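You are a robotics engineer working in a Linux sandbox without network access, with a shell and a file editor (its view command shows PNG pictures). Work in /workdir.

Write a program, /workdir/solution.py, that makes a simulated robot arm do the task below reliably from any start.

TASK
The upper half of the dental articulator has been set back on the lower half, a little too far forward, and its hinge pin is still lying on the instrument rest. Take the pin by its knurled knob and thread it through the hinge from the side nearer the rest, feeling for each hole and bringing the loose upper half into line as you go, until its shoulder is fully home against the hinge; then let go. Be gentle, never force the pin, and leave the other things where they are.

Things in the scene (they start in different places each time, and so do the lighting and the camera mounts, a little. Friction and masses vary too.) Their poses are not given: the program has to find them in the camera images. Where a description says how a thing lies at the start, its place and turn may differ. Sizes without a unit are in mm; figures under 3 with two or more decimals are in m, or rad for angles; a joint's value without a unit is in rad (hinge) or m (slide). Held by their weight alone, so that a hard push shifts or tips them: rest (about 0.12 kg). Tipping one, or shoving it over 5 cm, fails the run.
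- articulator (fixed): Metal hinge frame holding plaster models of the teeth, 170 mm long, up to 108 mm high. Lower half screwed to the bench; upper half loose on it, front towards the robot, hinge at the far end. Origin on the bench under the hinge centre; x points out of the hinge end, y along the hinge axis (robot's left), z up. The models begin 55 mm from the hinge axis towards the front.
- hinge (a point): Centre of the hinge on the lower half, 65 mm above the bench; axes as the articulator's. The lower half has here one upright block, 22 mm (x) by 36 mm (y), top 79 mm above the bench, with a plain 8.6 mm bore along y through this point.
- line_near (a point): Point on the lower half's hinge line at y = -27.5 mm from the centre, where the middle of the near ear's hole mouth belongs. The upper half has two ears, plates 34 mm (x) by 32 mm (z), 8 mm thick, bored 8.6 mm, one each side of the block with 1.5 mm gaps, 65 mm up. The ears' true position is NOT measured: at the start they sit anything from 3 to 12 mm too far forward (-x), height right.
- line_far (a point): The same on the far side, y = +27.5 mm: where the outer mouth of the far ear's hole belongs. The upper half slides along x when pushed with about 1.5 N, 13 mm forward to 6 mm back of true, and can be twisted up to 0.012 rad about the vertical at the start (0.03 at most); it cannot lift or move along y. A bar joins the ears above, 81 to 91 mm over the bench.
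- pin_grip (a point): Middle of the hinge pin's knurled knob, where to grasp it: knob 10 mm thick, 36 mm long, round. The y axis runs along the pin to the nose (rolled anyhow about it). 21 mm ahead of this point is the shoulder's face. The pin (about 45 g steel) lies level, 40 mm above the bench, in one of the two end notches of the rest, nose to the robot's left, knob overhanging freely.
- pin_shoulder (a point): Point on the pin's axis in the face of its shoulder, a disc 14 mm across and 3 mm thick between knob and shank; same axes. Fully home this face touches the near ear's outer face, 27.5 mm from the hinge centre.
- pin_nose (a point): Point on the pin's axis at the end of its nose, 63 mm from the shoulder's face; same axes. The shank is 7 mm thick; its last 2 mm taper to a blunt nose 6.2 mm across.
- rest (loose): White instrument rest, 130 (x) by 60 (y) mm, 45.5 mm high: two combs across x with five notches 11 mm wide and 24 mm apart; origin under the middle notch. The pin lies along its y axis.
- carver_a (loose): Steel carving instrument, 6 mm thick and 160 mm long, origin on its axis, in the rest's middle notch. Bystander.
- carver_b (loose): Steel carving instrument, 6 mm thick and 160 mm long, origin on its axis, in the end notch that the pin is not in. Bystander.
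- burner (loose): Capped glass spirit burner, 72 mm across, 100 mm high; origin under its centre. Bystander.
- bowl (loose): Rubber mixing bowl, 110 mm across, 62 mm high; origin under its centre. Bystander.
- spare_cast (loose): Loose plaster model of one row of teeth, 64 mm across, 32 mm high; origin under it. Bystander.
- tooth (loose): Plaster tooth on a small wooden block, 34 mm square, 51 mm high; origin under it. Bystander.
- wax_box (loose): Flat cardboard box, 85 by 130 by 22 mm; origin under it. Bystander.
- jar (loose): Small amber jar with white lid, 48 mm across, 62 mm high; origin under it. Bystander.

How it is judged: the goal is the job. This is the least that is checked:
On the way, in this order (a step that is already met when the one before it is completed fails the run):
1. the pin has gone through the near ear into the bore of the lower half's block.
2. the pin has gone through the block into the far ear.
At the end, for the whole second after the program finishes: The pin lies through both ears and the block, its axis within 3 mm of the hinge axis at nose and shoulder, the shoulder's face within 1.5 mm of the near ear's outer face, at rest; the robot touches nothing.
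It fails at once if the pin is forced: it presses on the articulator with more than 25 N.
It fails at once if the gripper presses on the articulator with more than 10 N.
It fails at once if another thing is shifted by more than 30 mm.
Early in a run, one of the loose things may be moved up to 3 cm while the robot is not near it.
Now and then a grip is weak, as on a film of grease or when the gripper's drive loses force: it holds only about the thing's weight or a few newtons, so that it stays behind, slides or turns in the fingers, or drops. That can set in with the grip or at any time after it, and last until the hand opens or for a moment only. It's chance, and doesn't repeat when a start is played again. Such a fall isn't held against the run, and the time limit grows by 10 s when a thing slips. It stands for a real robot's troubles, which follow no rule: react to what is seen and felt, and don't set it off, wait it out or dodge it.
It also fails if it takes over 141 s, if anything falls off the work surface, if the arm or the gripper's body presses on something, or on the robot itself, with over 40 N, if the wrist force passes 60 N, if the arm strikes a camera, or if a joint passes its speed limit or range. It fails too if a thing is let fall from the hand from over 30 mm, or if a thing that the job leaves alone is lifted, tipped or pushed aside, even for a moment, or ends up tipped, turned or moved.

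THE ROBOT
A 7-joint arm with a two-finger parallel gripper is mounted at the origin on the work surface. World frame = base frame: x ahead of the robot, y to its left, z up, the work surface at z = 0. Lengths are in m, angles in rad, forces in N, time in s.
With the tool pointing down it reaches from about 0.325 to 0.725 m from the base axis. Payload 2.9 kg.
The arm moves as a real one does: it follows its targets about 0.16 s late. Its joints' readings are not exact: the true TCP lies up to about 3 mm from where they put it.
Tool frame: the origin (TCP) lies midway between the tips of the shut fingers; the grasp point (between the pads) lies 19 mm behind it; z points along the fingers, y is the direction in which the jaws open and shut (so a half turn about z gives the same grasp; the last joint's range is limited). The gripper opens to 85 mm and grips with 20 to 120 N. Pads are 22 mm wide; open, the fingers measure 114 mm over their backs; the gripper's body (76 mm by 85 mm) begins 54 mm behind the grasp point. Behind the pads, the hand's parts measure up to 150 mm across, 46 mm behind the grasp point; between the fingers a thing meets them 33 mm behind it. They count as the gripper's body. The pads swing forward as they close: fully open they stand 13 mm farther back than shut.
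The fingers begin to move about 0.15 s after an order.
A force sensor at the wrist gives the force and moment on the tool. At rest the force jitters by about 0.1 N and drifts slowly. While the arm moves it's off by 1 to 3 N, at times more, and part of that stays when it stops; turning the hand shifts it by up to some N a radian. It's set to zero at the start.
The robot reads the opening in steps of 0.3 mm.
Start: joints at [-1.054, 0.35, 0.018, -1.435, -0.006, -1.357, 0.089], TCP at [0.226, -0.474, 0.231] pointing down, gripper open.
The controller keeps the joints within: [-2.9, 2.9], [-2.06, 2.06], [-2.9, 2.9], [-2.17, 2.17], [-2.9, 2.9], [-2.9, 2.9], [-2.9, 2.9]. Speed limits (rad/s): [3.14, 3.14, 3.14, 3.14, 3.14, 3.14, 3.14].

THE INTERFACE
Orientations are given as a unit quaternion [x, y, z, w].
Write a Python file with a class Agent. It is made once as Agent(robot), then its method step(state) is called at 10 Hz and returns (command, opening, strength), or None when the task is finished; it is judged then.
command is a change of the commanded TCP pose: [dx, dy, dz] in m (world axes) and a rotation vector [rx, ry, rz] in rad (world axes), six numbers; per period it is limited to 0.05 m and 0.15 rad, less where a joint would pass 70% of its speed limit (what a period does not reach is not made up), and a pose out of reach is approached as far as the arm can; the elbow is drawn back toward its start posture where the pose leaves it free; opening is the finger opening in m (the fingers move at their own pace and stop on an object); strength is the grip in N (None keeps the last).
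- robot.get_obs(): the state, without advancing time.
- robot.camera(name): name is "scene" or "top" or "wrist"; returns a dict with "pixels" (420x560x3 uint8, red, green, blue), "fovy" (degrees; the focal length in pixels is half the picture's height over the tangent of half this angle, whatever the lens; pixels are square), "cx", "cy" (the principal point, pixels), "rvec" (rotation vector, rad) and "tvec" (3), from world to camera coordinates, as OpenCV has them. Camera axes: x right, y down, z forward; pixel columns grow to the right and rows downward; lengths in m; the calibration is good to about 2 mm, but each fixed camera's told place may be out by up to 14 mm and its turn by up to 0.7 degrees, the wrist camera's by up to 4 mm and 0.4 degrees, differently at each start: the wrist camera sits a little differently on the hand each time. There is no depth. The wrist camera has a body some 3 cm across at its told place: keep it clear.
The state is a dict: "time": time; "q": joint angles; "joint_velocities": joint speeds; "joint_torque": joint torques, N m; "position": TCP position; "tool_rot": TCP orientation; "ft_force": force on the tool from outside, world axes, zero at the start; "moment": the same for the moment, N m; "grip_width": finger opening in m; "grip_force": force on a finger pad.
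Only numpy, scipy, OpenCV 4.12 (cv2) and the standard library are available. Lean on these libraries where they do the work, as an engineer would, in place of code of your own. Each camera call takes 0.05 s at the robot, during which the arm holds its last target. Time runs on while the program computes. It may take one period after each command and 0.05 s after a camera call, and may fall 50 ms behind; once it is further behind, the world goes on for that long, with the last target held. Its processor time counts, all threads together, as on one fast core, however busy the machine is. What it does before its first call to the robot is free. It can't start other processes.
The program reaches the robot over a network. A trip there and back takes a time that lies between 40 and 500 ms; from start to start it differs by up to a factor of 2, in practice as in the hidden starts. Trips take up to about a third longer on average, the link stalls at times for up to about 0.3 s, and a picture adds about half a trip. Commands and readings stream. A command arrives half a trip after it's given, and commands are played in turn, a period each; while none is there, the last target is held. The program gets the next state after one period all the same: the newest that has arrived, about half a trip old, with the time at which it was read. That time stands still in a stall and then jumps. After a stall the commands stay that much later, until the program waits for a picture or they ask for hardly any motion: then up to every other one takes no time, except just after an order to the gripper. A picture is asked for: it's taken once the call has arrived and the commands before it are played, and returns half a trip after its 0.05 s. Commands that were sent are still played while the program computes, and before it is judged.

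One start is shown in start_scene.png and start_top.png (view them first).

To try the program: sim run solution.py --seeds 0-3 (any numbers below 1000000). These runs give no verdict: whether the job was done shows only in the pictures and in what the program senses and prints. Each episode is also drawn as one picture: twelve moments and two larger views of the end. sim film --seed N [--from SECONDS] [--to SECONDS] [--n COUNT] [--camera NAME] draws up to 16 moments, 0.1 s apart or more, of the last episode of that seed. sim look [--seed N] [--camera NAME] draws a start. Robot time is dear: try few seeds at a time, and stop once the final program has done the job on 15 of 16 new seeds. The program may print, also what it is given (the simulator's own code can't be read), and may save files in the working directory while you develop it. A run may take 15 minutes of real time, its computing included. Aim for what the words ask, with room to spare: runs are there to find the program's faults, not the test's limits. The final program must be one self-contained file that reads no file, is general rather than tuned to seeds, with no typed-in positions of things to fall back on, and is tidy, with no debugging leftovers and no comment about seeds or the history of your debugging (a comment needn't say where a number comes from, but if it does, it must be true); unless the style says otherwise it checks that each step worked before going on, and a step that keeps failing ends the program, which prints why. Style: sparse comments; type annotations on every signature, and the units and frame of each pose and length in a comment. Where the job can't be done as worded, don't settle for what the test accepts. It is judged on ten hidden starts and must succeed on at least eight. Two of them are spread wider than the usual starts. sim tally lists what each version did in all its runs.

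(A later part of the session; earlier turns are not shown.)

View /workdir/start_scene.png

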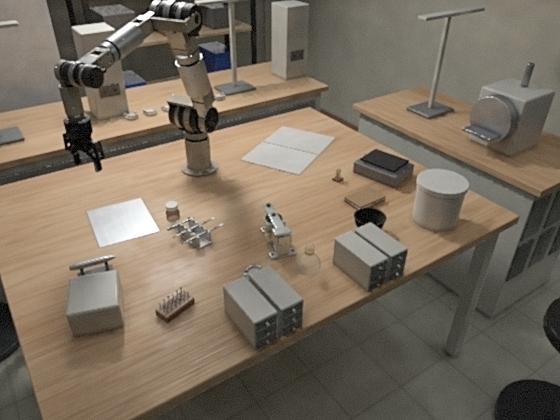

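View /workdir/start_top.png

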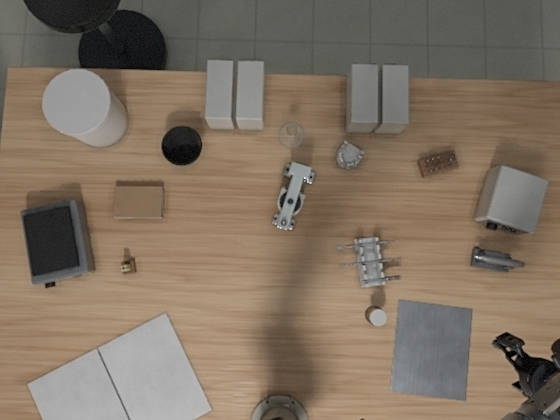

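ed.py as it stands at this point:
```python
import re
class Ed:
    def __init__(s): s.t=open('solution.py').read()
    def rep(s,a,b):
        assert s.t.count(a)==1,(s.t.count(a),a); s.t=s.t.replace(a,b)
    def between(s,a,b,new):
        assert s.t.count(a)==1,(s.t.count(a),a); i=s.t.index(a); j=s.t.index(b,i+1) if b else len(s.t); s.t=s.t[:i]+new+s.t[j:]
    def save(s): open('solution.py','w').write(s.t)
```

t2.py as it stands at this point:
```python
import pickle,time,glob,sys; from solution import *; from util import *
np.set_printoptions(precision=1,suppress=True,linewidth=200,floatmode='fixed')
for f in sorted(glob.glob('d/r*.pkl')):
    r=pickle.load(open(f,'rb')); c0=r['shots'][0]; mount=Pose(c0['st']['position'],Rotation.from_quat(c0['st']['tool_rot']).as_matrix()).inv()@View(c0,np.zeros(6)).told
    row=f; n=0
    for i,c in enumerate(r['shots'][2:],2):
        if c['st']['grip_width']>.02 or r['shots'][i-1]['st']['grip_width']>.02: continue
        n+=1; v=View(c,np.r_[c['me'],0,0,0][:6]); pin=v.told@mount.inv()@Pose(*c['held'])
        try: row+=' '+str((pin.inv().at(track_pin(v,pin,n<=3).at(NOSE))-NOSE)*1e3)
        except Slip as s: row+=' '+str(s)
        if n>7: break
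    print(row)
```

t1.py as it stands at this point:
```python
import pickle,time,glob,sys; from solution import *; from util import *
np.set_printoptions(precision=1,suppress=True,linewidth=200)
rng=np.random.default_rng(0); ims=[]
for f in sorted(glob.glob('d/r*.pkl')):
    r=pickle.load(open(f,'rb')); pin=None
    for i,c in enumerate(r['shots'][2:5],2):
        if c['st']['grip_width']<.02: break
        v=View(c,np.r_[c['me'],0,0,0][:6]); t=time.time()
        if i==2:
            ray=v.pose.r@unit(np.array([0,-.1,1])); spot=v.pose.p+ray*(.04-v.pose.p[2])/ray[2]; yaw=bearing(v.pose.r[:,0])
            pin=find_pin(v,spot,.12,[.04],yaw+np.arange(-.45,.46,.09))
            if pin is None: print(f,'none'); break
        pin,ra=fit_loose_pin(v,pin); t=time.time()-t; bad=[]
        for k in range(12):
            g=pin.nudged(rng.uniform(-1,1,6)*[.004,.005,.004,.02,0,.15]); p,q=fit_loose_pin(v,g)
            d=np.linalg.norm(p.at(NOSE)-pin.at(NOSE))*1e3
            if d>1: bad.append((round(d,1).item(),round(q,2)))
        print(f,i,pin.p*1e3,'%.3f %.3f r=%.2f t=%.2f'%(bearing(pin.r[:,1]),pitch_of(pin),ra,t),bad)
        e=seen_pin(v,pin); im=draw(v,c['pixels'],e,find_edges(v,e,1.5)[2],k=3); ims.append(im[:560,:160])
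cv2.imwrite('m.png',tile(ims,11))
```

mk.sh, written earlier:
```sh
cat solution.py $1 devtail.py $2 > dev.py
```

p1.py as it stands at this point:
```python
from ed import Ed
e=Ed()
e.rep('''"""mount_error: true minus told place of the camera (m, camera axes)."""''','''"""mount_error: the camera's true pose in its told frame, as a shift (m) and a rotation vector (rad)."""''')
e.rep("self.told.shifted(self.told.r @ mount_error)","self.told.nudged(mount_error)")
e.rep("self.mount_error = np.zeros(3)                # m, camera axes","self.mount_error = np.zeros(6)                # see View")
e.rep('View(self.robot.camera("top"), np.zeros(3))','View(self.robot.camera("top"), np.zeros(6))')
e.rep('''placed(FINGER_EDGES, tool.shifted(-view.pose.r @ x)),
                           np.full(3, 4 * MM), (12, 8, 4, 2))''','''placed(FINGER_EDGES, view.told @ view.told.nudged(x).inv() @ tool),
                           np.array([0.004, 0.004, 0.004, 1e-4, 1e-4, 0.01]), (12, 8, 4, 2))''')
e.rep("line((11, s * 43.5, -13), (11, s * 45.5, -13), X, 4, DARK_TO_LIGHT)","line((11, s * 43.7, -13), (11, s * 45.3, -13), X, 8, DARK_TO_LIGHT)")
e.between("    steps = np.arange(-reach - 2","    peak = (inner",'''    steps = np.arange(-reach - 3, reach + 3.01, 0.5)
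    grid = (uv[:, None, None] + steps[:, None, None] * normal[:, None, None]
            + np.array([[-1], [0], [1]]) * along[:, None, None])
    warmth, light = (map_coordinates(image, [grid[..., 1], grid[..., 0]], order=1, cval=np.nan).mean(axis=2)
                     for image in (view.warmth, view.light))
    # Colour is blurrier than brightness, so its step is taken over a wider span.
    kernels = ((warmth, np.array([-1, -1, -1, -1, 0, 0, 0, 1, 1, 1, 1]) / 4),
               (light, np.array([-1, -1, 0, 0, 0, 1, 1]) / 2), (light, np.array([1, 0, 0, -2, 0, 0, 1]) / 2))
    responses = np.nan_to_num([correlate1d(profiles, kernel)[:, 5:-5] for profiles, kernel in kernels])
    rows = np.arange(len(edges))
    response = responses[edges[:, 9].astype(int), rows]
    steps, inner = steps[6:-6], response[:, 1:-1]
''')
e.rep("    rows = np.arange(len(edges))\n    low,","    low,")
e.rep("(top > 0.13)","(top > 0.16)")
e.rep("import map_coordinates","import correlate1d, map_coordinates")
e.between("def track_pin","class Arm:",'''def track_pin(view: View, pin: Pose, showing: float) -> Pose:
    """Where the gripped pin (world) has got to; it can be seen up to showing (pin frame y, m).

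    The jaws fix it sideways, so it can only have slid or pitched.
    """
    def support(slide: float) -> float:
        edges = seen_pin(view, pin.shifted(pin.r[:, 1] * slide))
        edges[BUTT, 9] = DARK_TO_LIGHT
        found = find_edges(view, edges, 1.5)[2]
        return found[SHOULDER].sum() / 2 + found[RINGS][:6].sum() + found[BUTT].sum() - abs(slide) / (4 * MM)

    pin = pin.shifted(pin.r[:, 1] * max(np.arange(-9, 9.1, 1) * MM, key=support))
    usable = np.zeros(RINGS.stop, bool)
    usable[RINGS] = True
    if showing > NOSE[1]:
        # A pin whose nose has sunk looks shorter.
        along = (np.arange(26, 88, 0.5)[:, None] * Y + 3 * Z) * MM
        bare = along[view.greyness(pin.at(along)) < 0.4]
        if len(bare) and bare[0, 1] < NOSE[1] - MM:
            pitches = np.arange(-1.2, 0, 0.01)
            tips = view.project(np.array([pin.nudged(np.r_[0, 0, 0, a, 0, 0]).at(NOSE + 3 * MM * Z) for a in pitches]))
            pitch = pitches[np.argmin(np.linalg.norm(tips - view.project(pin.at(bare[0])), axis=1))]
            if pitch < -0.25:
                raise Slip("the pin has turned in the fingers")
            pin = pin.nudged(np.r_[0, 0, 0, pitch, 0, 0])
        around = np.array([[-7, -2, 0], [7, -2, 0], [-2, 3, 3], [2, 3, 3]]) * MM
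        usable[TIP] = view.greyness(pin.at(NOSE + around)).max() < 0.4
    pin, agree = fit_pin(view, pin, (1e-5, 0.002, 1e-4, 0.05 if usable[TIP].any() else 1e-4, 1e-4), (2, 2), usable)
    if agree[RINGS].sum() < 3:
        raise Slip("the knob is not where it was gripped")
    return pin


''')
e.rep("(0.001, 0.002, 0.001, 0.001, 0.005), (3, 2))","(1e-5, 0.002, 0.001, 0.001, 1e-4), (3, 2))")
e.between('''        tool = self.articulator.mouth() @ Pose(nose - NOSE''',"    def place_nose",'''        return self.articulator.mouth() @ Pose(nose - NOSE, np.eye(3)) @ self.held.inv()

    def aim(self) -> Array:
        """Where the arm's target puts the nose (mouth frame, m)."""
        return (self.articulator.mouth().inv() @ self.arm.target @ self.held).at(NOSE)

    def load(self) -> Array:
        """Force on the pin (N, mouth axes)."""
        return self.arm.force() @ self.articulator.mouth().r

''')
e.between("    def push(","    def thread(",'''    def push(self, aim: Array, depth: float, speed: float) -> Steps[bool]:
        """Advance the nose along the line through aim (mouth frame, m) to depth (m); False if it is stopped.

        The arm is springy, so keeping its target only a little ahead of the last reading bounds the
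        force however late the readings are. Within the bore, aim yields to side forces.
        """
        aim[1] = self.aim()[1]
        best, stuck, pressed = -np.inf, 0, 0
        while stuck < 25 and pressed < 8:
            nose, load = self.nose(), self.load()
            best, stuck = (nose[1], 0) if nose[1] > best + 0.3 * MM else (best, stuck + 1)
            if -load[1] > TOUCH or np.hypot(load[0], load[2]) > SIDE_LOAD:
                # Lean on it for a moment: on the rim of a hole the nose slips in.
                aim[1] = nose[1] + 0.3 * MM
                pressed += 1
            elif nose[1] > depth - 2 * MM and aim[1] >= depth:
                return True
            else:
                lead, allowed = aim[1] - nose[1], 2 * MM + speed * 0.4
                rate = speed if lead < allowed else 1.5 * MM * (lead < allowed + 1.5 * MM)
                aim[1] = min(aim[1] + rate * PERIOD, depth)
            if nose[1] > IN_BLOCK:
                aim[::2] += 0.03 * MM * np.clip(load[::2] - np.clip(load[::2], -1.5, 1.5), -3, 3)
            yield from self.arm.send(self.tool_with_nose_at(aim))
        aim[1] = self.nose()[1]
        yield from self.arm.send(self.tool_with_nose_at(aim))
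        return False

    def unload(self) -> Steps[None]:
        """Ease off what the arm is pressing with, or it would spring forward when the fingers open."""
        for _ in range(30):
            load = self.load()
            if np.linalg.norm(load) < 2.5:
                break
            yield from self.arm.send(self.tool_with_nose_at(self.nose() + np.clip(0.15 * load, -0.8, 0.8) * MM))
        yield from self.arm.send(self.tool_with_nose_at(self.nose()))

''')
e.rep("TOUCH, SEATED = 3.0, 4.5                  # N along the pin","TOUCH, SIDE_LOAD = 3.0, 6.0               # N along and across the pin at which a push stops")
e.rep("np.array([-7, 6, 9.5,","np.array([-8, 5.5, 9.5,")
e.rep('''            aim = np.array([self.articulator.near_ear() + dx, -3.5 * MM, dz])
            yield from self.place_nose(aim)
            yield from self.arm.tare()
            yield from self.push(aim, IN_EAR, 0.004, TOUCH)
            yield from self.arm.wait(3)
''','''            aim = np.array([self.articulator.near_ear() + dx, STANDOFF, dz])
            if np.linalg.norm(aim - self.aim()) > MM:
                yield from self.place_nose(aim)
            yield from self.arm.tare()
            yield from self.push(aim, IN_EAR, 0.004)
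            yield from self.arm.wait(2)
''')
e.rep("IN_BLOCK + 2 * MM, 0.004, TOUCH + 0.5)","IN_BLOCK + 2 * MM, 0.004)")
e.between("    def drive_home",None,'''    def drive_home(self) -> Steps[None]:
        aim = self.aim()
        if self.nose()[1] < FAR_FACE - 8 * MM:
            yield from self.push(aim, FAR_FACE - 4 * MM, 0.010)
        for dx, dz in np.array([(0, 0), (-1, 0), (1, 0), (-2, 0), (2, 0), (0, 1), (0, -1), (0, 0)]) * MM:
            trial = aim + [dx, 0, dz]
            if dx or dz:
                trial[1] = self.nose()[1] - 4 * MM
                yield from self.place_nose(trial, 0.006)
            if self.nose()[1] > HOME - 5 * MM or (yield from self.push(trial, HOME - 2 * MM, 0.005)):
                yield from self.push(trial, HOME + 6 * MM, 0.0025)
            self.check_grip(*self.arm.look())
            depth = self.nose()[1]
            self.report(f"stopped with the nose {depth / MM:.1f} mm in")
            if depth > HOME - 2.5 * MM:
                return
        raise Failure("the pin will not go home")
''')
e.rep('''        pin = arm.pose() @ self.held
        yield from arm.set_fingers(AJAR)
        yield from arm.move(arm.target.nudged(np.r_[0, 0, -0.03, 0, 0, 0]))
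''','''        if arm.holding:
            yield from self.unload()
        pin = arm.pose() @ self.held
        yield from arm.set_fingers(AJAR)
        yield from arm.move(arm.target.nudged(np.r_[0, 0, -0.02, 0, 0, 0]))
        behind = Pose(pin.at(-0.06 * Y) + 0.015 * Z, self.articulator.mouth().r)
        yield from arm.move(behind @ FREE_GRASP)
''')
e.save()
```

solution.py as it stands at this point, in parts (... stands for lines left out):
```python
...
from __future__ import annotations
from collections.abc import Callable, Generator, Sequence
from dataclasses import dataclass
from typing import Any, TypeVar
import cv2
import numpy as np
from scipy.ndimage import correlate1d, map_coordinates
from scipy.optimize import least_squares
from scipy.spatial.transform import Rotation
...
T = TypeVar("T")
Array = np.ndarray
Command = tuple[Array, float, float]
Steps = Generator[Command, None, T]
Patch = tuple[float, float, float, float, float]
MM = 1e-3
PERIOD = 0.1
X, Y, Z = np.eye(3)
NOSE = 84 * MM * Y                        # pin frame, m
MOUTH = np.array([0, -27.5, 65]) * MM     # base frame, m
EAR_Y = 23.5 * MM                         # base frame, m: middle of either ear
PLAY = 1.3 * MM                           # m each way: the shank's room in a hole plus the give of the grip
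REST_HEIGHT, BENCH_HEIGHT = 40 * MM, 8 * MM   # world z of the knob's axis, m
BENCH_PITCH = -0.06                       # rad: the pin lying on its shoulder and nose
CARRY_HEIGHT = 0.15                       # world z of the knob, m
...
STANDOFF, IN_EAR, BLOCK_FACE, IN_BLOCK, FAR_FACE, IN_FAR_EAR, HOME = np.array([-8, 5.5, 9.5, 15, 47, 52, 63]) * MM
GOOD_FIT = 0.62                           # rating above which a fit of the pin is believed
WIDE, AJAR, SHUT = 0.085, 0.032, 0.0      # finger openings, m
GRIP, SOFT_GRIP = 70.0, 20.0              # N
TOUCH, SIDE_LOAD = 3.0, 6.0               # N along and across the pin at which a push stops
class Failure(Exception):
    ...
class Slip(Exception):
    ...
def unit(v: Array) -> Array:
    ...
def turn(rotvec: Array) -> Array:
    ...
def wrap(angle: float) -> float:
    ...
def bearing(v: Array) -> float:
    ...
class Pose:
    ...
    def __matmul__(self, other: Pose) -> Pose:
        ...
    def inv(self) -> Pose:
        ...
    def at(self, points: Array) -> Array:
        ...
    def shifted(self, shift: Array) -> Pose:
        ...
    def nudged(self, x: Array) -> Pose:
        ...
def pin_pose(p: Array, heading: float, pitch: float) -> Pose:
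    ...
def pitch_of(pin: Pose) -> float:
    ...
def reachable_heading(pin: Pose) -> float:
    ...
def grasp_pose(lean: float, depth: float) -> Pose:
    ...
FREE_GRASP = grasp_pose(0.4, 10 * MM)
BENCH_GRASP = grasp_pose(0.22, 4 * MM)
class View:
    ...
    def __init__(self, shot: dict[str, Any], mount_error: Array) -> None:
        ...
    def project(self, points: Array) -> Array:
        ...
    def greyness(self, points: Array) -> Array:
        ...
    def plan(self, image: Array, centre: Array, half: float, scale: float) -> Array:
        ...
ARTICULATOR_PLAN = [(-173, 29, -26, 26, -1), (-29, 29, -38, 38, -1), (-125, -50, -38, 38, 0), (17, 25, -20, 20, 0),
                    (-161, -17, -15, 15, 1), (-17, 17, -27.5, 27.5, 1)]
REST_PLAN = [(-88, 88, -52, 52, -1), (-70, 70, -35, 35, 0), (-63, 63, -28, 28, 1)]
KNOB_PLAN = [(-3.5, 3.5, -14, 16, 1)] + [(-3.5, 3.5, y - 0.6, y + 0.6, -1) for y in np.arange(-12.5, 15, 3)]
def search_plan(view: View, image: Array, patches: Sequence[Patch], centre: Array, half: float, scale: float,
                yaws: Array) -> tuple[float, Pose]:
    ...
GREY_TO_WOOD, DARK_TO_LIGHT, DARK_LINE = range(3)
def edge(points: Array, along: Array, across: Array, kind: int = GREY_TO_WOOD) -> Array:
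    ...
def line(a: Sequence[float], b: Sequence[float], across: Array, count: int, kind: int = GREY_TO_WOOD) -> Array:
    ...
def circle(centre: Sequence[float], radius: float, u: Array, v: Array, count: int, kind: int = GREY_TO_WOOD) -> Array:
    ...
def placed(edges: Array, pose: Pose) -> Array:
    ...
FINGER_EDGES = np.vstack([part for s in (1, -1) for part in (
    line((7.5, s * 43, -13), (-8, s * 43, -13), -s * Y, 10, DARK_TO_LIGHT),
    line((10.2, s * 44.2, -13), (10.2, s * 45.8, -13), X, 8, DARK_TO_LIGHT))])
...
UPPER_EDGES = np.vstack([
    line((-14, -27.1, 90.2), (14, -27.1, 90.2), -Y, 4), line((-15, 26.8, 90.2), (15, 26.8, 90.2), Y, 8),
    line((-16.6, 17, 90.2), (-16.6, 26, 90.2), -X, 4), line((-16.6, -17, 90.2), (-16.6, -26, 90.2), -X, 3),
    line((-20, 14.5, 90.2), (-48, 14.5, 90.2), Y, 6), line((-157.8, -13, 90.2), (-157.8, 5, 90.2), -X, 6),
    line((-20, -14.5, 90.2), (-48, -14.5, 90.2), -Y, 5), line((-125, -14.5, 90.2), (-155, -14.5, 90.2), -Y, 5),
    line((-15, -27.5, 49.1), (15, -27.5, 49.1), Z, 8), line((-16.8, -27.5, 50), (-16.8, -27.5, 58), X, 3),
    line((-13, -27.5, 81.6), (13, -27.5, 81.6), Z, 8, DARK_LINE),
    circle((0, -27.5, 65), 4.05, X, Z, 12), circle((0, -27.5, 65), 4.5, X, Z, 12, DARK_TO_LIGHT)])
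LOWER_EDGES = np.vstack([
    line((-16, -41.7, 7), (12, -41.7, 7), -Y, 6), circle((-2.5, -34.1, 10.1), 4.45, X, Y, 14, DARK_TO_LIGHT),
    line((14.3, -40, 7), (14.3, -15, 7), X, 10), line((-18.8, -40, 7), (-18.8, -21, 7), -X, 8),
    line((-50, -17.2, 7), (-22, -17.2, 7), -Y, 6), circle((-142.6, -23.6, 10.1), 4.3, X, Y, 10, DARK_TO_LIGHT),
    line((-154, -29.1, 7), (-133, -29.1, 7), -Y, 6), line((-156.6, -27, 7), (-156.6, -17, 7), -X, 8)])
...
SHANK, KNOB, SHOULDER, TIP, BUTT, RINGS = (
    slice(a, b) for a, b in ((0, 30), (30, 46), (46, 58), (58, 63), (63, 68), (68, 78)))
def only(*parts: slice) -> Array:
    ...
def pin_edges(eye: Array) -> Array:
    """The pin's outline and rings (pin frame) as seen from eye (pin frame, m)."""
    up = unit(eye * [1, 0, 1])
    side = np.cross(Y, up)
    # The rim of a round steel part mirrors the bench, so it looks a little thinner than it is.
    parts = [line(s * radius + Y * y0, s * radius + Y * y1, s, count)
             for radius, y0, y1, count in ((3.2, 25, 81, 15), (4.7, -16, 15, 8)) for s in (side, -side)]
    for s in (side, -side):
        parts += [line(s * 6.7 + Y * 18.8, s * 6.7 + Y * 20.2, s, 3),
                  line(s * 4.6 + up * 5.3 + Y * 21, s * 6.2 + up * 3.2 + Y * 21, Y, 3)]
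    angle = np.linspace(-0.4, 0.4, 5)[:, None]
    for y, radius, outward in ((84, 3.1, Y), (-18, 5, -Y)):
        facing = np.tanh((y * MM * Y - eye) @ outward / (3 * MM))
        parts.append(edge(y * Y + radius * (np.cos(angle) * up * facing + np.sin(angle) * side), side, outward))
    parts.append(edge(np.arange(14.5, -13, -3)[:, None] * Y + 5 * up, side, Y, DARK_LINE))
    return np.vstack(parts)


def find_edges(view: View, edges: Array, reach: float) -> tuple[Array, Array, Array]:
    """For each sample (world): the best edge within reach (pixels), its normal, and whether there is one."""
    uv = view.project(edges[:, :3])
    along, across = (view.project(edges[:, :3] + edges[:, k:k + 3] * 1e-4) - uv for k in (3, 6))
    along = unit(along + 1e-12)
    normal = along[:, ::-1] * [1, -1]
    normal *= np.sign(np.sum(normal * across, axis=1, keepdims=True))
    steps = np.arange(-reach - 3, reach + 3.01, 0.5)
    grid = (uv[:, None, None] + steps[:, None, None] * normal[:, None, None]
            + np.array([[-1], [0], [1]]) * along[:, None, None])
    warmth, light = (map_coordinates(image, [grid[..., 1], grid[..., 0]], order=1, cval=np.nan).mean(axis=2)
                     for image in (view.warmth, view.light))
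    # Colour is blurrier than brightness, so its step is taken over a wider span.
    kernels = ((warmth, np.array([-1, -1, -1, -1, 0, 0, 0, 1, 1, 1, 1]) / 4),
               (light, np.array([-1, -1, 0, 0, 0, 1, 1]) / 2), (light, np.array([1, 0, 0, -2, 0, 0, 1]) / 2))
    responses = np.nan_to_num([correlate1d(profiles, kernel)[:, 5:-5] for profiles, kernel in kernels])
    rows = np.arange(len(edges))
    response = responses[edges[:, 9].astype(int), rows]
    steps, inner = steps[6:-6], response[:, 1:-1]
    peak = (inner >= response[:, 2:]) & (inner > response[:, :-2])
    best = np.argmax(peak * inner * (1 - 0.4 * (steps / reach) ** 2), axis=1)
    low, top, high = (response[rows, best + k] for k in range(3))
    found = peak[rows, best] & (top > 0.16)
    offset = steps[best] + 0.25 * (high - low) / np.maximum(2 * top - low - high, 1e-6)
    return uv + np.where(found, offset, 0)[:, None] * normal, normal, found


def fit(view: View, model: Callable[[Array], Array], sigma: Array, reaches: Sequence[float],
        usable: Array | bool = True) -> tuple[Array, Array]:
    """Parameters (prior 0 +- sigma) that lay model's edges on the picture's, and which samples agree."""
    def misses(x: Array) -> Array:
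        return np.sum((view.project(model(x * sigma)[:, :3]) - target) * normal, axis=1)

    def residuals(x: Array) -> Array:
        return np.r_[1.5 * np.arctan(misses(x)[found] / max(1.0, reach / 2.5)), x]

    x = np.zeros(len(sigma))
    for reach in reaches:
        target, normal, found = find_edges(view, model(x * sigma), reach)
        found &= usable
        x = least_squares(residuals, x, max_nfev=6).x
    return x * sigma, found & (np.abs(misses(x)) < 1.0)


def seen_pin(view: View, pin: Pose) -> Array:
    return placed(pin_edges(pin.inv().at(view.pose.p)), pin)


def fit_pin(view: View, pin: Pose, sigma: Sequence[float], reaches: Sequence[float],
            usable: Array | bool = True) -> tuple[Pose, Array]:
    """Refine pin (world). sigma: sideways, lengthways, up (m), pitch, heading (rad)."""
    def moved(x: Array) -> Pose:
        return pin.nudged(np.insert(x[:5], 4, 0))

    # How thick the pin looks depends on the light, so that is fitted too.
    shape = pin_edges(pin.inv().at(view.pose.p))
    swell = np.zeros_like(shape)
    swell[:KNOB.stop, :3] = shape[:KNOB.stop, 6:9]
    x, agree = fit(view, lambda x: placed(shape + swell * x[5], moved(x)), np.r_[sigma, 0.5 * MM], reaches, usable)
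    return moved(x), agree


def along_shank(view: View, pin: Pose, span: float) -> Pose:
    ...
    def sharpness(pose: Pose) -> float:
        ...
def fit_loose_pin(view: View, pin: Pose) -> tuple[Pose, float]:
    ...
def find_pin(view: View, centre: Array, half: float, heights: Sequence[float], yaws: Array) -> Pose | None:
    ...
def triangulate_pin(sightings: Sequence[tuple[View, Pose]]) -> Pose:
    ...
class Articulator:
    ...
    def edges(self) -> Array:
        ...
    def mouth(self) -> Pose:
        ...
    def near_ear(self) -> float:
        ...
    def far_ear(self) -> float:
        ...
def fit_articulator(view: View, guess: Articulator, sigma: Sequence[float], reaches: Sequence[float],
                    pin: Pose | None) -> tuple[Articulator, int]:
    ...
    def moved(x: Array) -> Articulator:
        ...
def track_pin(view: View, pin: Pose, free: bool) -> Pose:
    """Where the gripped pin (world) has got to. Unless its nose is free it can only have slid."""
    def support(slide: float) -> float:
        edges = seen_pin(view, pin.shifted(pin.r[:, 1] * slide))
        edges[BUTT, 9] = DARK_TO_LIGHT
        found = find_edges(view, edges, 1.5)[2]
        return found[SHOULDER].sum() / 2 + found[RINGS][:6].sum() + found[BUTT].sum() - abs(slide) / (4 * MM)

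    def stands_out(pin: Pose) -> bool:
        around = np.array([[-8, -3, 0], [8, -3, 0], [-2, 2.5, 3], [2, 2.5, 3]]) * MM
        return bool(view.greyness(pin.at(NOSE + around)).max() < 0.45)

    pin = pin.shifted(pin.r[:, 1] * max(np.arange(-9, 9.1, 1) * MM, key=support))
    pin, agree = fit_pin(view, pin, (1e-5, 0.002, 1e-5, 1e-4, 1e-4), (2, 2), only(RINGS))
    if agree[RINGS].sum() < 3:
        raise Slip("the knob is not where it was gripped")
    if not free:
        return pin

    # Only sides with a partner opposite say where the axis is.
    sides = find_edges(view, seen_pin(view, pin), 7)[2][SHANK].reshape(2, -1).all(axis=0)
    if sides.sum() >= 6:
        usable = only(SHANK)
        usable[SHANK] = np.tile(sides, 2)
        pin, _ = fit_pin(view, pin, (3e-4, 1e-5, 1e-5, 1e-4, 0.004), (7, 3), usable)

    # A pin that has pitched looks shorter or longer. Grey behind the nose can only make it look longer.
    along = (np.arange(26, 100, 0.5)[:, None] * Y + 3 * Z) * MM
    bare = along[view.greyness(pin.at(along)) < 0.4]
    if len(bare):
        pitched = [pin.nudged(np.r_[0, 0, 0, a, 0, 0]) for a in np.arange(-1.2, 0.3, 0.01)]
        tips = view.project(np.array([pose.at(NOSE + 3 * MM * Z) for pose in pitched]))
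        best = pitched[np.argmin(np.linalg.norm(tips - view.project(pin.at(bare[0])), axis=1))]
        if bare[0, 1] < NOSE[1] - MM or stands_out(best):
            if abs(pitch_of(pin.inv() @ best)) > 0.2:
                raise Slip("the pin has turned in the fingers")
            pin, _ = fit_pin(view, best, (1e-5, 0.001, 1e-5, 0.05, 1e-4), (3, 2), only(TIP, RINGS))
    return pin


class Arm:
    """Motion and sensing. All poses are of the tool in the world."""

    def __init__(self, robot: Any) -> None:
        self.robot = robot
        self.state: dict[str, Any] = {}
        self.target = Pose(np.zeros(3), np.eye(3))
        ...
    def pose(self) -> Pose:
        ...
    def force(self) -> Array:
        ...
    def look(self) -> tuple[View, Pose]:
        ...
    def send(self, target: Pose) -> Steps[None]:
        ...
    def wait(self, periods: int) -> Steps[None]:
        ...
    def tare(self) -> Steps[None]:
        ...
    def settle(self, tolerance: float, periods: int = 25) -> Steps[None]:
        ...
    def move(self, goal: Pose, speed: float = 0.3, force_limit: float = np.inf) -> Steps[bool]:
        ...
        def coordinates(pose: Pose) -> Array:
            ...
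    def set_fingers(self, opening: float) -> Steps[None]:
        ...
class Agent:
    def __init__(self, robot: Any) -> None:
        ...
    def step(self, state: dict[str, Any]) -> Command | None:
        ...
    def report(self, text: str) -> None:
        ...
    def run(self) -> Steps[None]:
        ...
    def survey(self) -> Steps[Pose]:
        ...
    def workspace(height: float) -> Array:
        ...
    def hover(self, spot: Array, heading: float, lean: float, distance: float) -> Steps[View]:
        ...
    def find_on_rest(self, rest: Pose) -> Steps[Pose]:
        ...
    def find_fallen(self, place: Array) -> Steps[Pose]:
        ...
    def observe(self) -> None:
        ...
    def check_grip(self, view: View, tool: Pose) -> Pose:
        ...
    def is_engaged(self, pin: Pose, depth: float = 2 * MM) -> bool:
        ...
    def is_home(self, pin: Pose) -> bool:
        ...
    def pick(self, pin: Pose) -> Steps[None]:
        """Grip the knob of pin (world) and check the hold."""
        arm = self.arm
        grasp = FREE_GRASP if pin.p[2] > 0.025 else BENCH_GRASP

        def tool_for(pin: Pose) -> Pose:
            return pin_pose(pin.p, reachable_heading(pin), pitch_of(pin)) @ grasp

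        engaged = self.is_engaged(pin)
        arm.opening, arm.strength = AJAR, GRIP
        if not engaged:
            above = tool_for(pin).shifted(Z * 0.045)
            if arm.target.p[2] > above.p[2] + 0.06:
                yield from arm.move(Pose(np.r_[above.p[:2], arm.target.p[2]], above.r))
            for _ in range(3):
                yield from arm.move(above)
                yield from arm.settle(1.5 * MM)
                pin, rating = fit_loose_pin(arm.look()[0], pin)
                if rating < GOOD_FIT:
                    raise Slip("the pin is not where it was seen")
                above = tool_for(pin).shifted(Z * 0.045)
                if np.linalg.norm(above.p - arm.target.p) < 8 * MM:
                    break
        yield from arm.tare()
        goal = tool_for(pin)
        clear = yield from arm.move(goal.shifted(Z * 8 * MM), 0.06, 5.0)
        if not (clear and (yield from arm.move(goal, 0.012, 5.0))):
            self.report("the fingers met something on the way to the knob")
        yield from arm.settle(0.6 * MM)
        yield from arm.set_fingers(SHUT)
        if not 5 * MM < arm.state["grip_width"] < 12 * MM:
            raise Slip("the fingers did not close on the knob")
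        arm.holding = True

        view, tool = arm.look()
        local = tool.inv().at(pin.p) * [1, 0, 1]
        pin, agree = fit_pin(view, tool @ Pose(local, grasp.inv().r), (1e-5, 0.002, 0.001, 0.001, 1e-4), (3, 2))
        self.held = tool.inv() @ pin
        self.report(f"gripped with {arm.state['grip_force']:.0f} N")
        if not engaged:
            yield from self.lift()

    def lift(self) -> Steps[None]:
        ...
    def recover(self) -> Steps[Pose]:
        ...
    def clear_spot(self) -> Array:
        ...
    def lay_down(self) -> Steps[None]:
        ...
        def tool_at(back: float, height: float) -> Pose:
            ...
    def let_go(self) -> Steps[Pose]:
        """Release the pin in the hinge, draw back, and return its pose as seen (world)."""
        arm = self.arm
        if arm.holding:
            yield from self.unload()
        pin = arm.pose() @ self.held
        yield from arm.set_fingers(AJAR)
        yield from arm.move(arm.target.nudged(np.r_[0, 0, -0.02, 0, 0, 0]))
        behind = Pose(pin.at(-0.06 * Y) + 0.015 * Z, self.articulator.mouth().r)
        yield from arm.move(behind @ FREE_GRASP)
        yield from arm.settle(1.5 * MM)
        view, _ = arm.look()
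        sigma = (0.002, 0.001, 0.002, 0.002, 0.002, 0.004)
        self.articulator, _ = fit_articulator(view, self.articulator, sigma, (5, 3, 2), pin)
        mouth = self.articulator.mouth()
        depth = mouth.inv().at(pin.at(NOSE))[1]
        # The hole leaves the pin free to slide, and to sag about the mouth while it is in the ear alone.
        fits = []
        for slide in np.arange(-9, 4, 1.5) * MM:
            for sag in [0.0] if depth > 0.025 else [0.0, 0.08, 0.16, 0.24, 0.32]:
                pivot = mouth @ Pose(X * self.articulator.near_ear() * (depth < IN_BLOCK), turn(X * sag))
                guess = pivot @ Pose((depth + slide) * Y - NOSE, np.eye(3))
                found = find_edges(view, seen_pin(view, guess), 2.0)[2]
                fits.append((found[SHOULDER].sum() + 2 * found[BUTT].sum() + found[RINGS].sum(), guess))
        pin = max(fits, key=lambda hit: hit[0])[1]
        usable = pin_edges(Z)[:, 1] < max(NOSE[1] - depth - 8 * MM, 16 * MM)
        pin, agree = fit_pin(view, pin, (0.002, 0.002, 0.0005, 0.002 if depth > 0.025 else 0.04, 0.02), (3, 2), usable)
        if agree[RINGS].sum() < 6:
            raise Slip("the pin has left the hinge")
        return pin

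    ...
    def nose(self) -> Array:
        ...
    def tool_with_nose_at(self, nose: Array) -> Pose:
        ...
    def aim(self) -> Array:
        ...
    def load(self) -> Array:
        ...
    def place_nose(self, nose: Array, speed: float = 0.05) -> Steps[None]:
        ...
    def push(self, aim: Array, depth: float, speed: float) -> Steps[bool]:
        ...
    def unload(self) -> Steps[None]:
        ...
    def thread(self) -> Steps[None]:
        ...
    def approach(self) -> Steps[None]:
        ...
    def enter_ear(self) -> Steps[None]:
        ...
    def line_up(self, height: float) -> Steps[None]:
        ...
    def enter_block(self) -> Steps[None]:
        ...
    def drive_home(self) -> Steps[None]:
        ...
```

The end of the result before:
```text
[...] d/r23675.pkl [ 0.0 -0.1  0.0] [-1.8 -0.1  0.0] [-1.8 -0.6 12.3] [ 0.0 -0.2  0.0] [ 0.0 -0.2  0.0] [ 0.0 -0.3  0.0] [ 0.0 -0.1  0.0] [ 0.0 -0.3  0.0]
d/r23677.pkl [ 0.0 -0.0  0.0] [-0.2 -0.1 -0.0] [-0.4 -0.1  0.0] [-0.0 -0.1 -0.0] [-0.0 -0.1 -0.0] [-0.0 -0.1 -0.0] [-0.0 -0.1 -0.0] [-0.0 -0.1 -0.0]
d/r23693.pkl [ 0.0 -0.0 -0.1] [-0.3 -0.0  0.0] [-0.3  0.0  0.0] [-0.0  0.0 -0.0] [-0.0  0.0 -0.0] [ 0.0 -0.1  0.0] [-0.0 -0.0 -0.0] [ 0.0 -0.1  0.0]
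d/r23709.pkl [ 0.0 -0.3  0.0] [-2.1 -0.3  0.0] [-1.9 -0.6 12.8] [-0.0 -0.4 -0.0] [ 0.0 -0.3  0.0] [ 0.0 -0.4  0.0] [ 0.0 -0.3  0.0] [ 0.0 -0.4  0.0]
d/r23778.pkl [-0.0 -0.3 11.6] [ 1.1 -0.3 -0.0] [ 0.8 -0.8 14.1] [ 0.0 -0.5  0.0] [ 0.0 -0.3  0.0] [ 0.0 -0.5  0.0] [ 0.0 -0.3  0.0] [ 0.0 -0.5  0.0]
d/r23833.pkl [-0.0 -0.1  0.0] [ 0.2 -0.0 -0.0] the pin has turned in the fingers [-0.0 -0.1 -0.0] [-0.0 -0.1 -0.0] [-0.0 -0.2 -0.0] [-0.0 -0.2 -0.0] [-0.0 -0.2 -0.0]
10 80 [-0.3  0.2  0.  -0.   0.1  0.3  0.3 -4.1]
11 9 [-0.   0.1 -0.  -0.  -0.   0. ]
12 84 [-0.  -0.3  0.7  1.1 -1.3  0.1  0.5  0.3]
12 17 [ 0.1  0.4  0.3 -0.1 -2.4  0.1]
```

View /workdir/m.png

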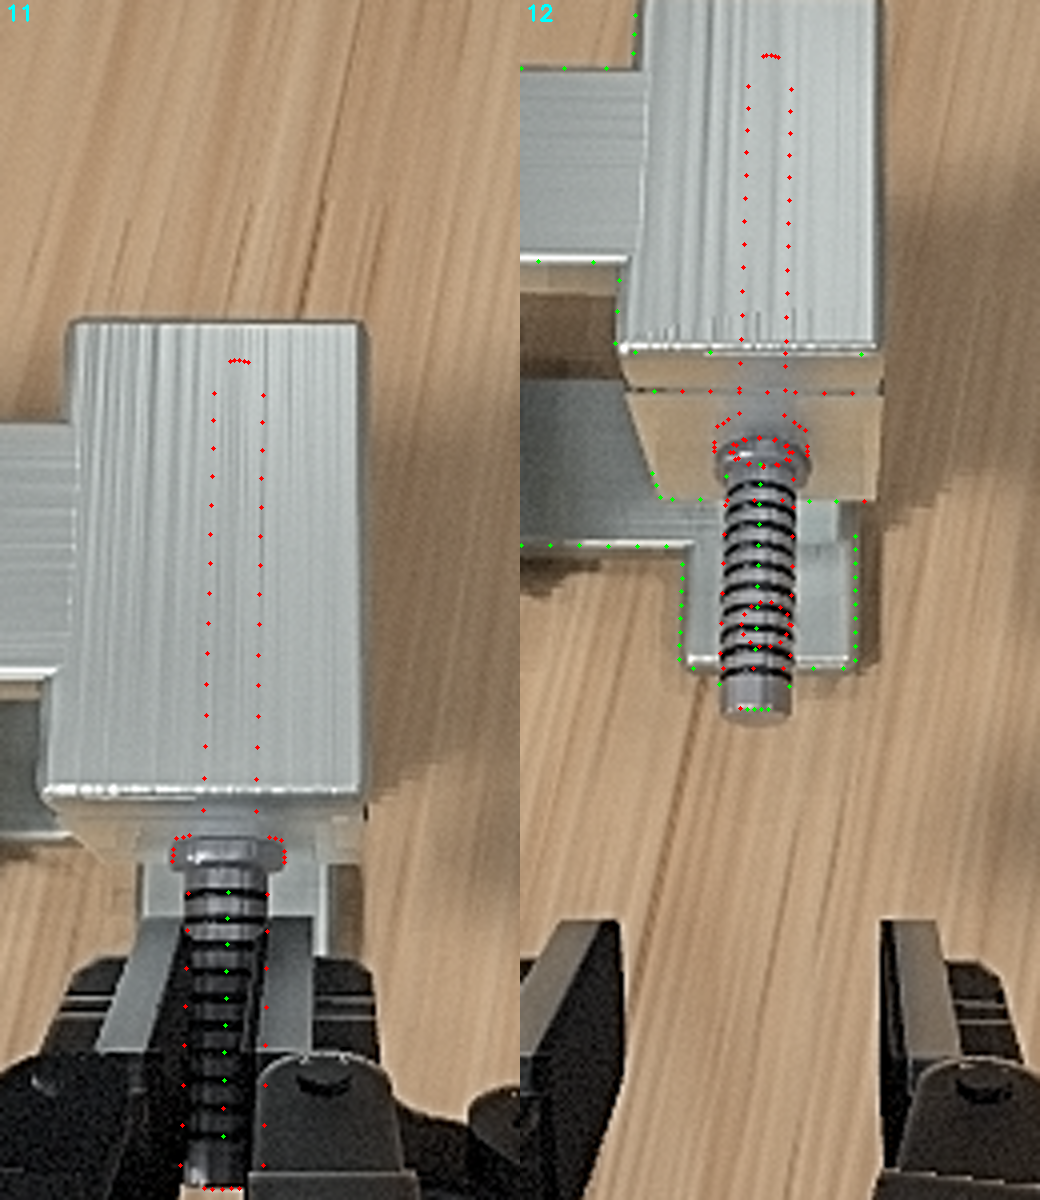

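```bash
cd /workdir; cat > p5.py <<'E'
from ed import Ed
e=Ed()
e.between("    for y, radius, outward in ((84","    parts.append(edge(np.arange(14.5",'''    for y, radius, outward in ((84, 3.1, Y), (-18, 5, -Y)):
        parts.append(edge(y * Y + radius * (np.cos(angle) * up + np.sin(angle) * side), side, outward))
''')
e.rep("its normal, and whether there is one.","its normal, its strength (0: none).")
e.rep("normal, found\n\n\ndef fit(","normal, found * top\n\n\ndef fit(")
e.rep('''        target, normal, found = find_edges(view, model(x * sigma), reach)
        found &= usable''','''        target, normal, strength = find_edges(view, model(x * sigma), reach)
        found = (strength > 0) & usable''')
e.rep('''def fit_pin(''','''def knob_support(view: View, pin: Pose) -> float:
    """How well the picture bears out the knob of pin (world); its two ends tell one ring from the next."""
    strength = np.minimum(find_edges(view, seen_pin(view, pin), 1.5)[2], 0.5)
    return float(strength[RINGS].sum() + 0.6 * strength[BUTT].sum() + 0.3 * strength[SHOULDER].sum())


def fit_pin(''')
e.between("    def support(slide: float)","    pin, agree = fit_pin(view, pin, (1e-5, 0.002, 1e-5",'''    slides = np.arange(-9, 9.1, 1) * MM
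    supports = [knob_support(view, pin.shifted(pin.r[:, 1] * slide)) - abs(slide) / 0.012 for slide in slides]
    pin = pin.shifted(pin.r[:, 1] * slides[np.argmax(supports)])
''')
e.between("    # A pin that has pitched looks","class Arm:",'''    # A pin whose nose has sunk looks shorter.
    along = (np.arange(26, 83, 0.5)[:, None] * Y + 3 * Z) * MM
    bare = along[view.greyness(pin.at(along)) < 0.4]
    if len(bare):
        pitches = np.arange(-1.2, 0, 0.01)
        tips = view.project(np.array([pin.nudged(np.r_[0, 0, 0, a, 0, 0]).at(NOSE + 3 * MM * Z) for a in pitches]))
        pitch = pitches[np.argmin(np.linalg.norm(tips - view.project(pin.at(bare[0])), axis=1))]
        if pitch < -0.2:
            raise Slip("the pin has turned in the fingers")
        pin = pin.nudged(np.r_[0, 0, 0, pitch, 0, 0])
    if len(bare) or view.greyness(pin.at(NOSE + np.array([[-2, 2.5, 3], [2, 2.5, 3]]) * MM)).max() < 0.3:
        pin, _ = fit_pin(view, pin, (1e-5, 0.001, 1e-5, 0.05, 1e-4), (2, 2), only(TIP, RINGS))
    return pin


''')
e.rep('''        self.held = tool.inv() @ pin
        self.report(f"gripped''','''        self.held = tool.inv() @ pin
        if agree[RINGS].sum() < 3 or not (engaged or agree[TIP].any()):
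            yield from arm.set_fingers(AJAR)
            raise Slip("the pin shifted as the fingers closed")
        self.report(f"gripped''')
e.between("        sigma = (0.002, 0.001, 0.002, 0.002, 0.002, 0.004)","        if agree[RINGS].sum() < 6",'''        sigma = (0.002, 3e-5, 0.001, 0.002, 0.002, 0.004)
        self.articulator, _ = fit_articulator(view, self.articulator, sigma, (5, 3, 2), pin)
        mouth = self.articulator.mouth()
        depth = mouth.inv().at(pin.at(NOSE))[1]
        # The pin lies on the floor of the hole, and sags about the mouth unless it is well into the block.
        deep = depth > 0.03
        floor = np.array([self.articulator.near_ear(), 0, -0.8 * MM])
        guesses = [mouth @ Pose(floor, turn(X * sag)) @ Pose((depth + slide) * Y - NOSE, np.eye(3))
                   for slide in np.arange(-9, 4, 1.0) * MM for sag in ([0.0] if deep else np.arange(0, 0.35, 0.05))]
        pin = max(guesses, key=lambda guess: knob_support(view, guess))
        sigma = (0.002, 0.002, 1e-5, 1e-4, 0.002) if deep else (0.002, 0.002, 0.001, 0.02, 0.03)
        pin, agree = fit_pin(view, pin, sigma, (3, 2), pin_edges(Z)[:, 1] < max(NOSE[1] - depth - 8 * MM, 16 * MM))
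''')
e.save()
E
python3 p5.py; python3 t2.py; python3 t1.py; sh mk.sh; sim run dev.py --seeds 5-7
```

```text
d/r23574.pkl [ 0.0  0.1 -0.6] [-0.2  0.1  0.0] [-0.4  0.1  0.0] [-0.0  0.1 -0.0] [-0.0  0.1 -0.0] [-0.0  0.1 -0.0] [-0.0  0.1 -0.0]
d/r23635.pkl [ 0.0  0.2 -0.6] [-0.2  0.2  0.0] [-0.3  0.2  0.0] [-0.0  0.2 -0.0] [-0.0  0.2 -0.0] [0.0 0.2 0.0] [-0.0 -0.1 -0.0] [0.0 0.1 0.0]
d/r23654.pkl [ 0.0 -0.1  0.0] [ 0.1 -0.1 -0.0] [-0.2 -0.0  0.2] [ 0.0 -0.1  0.0] [-0.0 -0.1 -0.0] [-0.0 -0.1 -0.0] [-0.0 -0.1 -0.0] [-0.0 -0.2 -0.0]
d/r23675.pkl [ 0.0 -0.1  0.0] [-1.8 -0.1  0.0] [-1.8 -0.1  0.0] [ 0.0 -0.2  0.0] [ 0.0 -0.2  0.0] [ 0.0 -0.3  0.0] [ 0.0 -0.1  0.0] [ 0.0 -0.3  0.0]
d/r23677.pkl [ 0.0 -0.0  0.0] [-0.2 -0.1 -0.0] [-0.4 -0.1  0.0] [-0.0 -0.1 -0.0] [-0.0 -0.1 -0.0] [-0.0 -0.1 -0.0] [-0.0 -0.1 -0.0] [-0.0 -0.1 -0.0]
d/r23693.pkl [ 0.0 -0.0 -0.1] [-0.3 -0.0  0.0] [-0.3  0.0 -0.6] [-0.0  0.0 -0.0] [-0.0  0.0 -0.0] [ 0.0 -0.1  0.0] [-0.0 -0.0 -0.0] [ 0.0 -0.1  0.0]
d/r23709.pkl [ 0.0 -0.3  0.0] [-2.1 -0.3  0.0] [-1.9 -0.3  0.0] [-0.0 -0.4 -0.0] [ 0.0 -0.3  0.0] [ 0.0 -0.4  0.0] [ 0.0 -0.3  0.0] [ 0.0 -0.4  0.0]
d/r23778.pkl [ 0.0 -0.2  0.0] [ 1.1 -0.3 -0.0] [ 0.8 -0.4 -0.0] [ 0.0 -0.5  0.0] [ 0.0 -0.3  0.0] [ 0.0 -0.5  0.0] [ 0.0 -0.3  0.0] [ 0.0 -0.5  0.0]
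d/r23833.pkl [-0.0 -0.1  0.0] [ 0.2 -0.0 -0.0] [-0.1 -0.0 -0.0] [-0.0 -0.1 -0.0] [-0.0 -0.1 -0.0] [-0.0 -0.2 -0.0] [-0.0 -0.2 -0.0] [-0.0 -0.2 -0.0]
d/r23574.pkl 2 [ 509.7 -258.4   38.6] 1.375 0.000 r=0.98 t=0.53 [(1.1, 0.97)]
d/r23574.pkl 3 [ 509.4 -259.    38. ] 1.369 0.000 r=1.00 t=0.13 []
d/r23635.pkl 2 [ 476.2 -230.9   38.6] 1.345 0.000 r=0.97 t=0.54 [(1.2, 0.97), (1.1, 0.97), (1.0, 0.97), (1.0, 0.97), (1.3, 0.97)]
d/r23635.pkl 3 [ 475.8 -231.1   38.5] 1.342 0.000 r=1.00 t=0.12 []
d/r23635.pkl 4 [ 475.9 -231.    38.1] 1.346 0.000 r=0.98 t=0.13 []
d/r23654.pkl 2 [ 434.4 -332.7   37.8] 1.460 0.000 r=0.95 t=0.55 [(1.2, 0.95), (1.6, 0.94), (1.2, 0.95), (1.5, 0.95), (1.4, 0.95), (1.3, 0.94)]
d/r23654.pkl 3 [ 434.  -333.5   37.1] 1.451 0.000 r=1.00 t=0.14 []
d/r23654.pkl 4 [ 433.9 -333.5   37.1] 1.454 0.000 r=1.00 t=0.13 []
d/r23675.pkl 2 [ 628.9 -334.5   39.1] 1.729 -0.000 r=0.98 t=0.53 []
d/r23675.pkl 3 [ 628.2 -333.9   37.9] 1.738 -0.000 r=0.98 t=0.14 []
d/r23677.pkl 2 [ 584.  -235.6   40. ] 1.366 0.000 r=0.95 t=0.54 [(1.3, 0.95), (1.6, 0.95), (1.1, 0.95)]
d/r23677.pkl 3 [ 583.4 -234.9   39.2] 1.376 0.000 r=1.00 t=0.14 []
d/r23677.pkl 4 [ 583.5 -234.7   38. ] 1.401 0.000 r=0.98 t=0.14 [(1.9, 0.98), (2.0, 1.0), (1.9, 0.98), (1.9, 0.98), (1.6, 0.98)]
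d/r23693.pkl 2 [ 528.8 -313.    38. ] 1.400 -0.000 r=0.97 t=0.57 []
d/r23693.pkl 3 [ 528.6 -313.3   38.1] 1.390 0.000 r=1.00 t=0.13 []
d/r23709.pkl 2 [ 592.9 -322.6   38.1] 1.475 0.000 r=0.98 t=0.58 [(1.2, 0.97), (1.3, 0.97), (1.1, 0.97)]
d/r23709.pkl 3 [ 592.5 -321.9   37.6] 1.472 0.000 r=0.98 t=0.14 []
d/r23778.pkl 2 [ 409.5 -310.8   37.5] 1.348 0.000 r=0.98 t=0.56 []
d/r23778.pkl 3 [ 409.2 -311.4   37.3] 1.339 0.000 r=1.00 t=0.15 []
d/r23833.pkl 2 [ 468.7 -329.2   38.6] 1.229 -0.000 r=0.95 t=0.65 [(1.4, 0.95), (1.2, 0.95), (1.1, 0.95), (1.1, 0.95), (1.2, 0.95), (1.1, 0.95), (1.2, 0.95), (1.1, 0.95)]
d/r23833.pkl 3 [ 468.3 -328.5   38.3] 1.248 0.000 r=1.00 t=0.12 []
seed 5: ran (71.83 s, 0.95 s of it while the program computed)
  peaks (forces smoothed over 0.04 s; joint_speed as a share of its limit): {'wrist_N': 8.1, 'joint_speed': 0.45}
  printed:
    id 23675
      19.9 s  gripped with 69 N
            obs#6 mouth [657.3 146.   65.4] yaw -0.1400 slide -9.21 tw 0.0084 n=117 nose [-16.  -32.4  85.8] F [-0.2 -0.  -0.4]
            obs#7 mouth [656.9 145.5  64.4] yaw -0.1410 slide -8.83 tw 0.0104 n=85 nose [-8.5 -7.4  1. ] F [-0.2 -0.3 -0.3]
      32.7 s  the near ear is 8.6 mm too far forward
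            obs#8 mouth [657.1 145.5  64.4] yaw -0.1402 slide -9.13 tw 0.0105 n=83 nose [-8.5  5.6 -0.1] F [-0.1 -0.2 -0.3]
      39.1 s  in the near ear
            obs#9 mouth [657.  145.7  64.4] yaw -0.1398 slide 0.47 tw 0.0124 n=77 nose [ 2.1  5.7 -0.1] F [-1.9  0.2 -0.1]
      43.5 s  ears at 0.8 and 0.2 mm
            obs#10 mouth [657.  145.7  64.4] yaw -0.1395 slide 0.32 tw 0.0085 n=79 nose [-0.  17.2 -0.1] F [-0.5 -0.4 -0. ]
      49.8 s  in the block
      62.2 s  stopped with the nose 63.1 mm in
      70.2 s  gap at the shoulder 0.8 mm
      70.2 s  done: the pin is home
    mount [-1.2  2.8 -0.5 -0.  -0.  -3.6] [  67.9    9.9 -143.2]
seed 6: ran (66.04 s, 0.94 s of it while the program computed)
  peaks (forces smoothed over 0.04 s; joint_speed as a share of its limit): {'wrist_N': 6.62, 'joint_speed': 0.34}
  printed:
    id 23709
      17.8 s  gripped with 68 N
            obs#6 mouth [676.9  93.3  65.3] yaw -0.0869 slide -10.52 tw -0.0040 n=126 nose [-18.5 -30.2  84.6] F [ 0.2  0.3 -0.3]
            obs#7 mouth [676.9  93.1  64.6] yaw -0.0853 slide -10.73 tw -0.0014 n=96 nose [-10.8  -7.6   0.3] F [ 0.  -0.  -0.6]
      29.9 s  the near ear is 10.8 mm too far forward
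            obs#8 mouth [676.8  93.1  64.6] yaw -0.0856 slide -10.78 tw -0.0007 n=80 nose [-10.5   5.4  -0.1] F [0.2 0.4 0.2]
      35.0 s  in the near ear
            obs#9 mouth [676.8  93.2  64.6] yaw -0.0855 slide 0.11 tw -0.0004 n=83 nose [ 1.3  5.8 -0.1] F [-1.6 -0.3 -0.1]
      39.7 s  ears at 0.1 and 0.1 mm
            obs#10 mouth [676.6  93.2  64.6] yaw -0.0857 slide 0.35 tw -0.0058 n=84 nose [ 0.1 17.5 -0.2] F [0.1 0.1 0. ]
      45.8 s  in the block
      57.7 s  stopped with the nose 63.4 mm in
      64.4 s  gap at the shoulder 0.5 mm
      64.4 s  done: the pin is home
    mount [-1.4 -1.3  3.   0.  -0.   2.8] [  67.9   10.  -143.2]
seed 7: ran (66.83 s, 0.88 s of it while the program computed)
  peaks (forces smoothed over 0.04 s; joint_speed as a share of its limit): {'wrist_N': 7.57, 'joint_speed': 0.37}
  printed:
    id 23778
      16.6 s  gripped with 68 N
            obs#6 mouth [670.3  94.4  64.5] yaw -0.1710 slide -10.33 tw 0.0012 n=115 nose [-10.9 -28.4  85.4] F [-0.5  0.  -0.4]
            obs#7 mouth [670.1  94.1  63.9] yaw -0.1708 slide -10.50 tw 0.0034 n=92 nose [-10.3  -7.6   0.2] F [-0.3 -0.1 -0.3]
      28.9 s  the near ear is 10.4 mm too far forward
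            obs#8 mouth [670.   94.1  63.9] yaw -0.1707 slide -10.47 tw 0.0039 n=78 nose [-10.    5.6  -0.2] F [ 0.1  0.3 -0.1]
      33.9 s  in the near ear
            obs#9 mouth [669.9  94.2  63.9] yaw -0.1705 slide 0.25 tw 0.0050 n=70 nose [ 1.8  5.4 -0.1] F [-1.4  0.4  0. ]
      39.0 s  ears at 0.4 and 0.1 mm
            obs#10 mouth [670.   94.2  63.9] yaw -0.1705 slide 0.15 tw 0.0006 n=74 nose [-0.3 17.1 -0.1] F [ 0.   0.1 -0.3]
      45.4 s  in the block
      57.1 s  stopped with the nose 63.1 mm in
      65.2 s  gap at the shoulder 0.8 mm
      65.2 s  done: the pin is home
    mount [ 1.  -0.9  1.2  0.   0.   2.5] [  67.9    9.9 -143.2]
seed 5 drawn, picture: /workdir/pics/film_15_5.png
seed 6 drawn, picture: /workdir/pics/film_15_6.png
seed 7 drawn, picture: /workdir/pics/film_15_7.png
3 run
```

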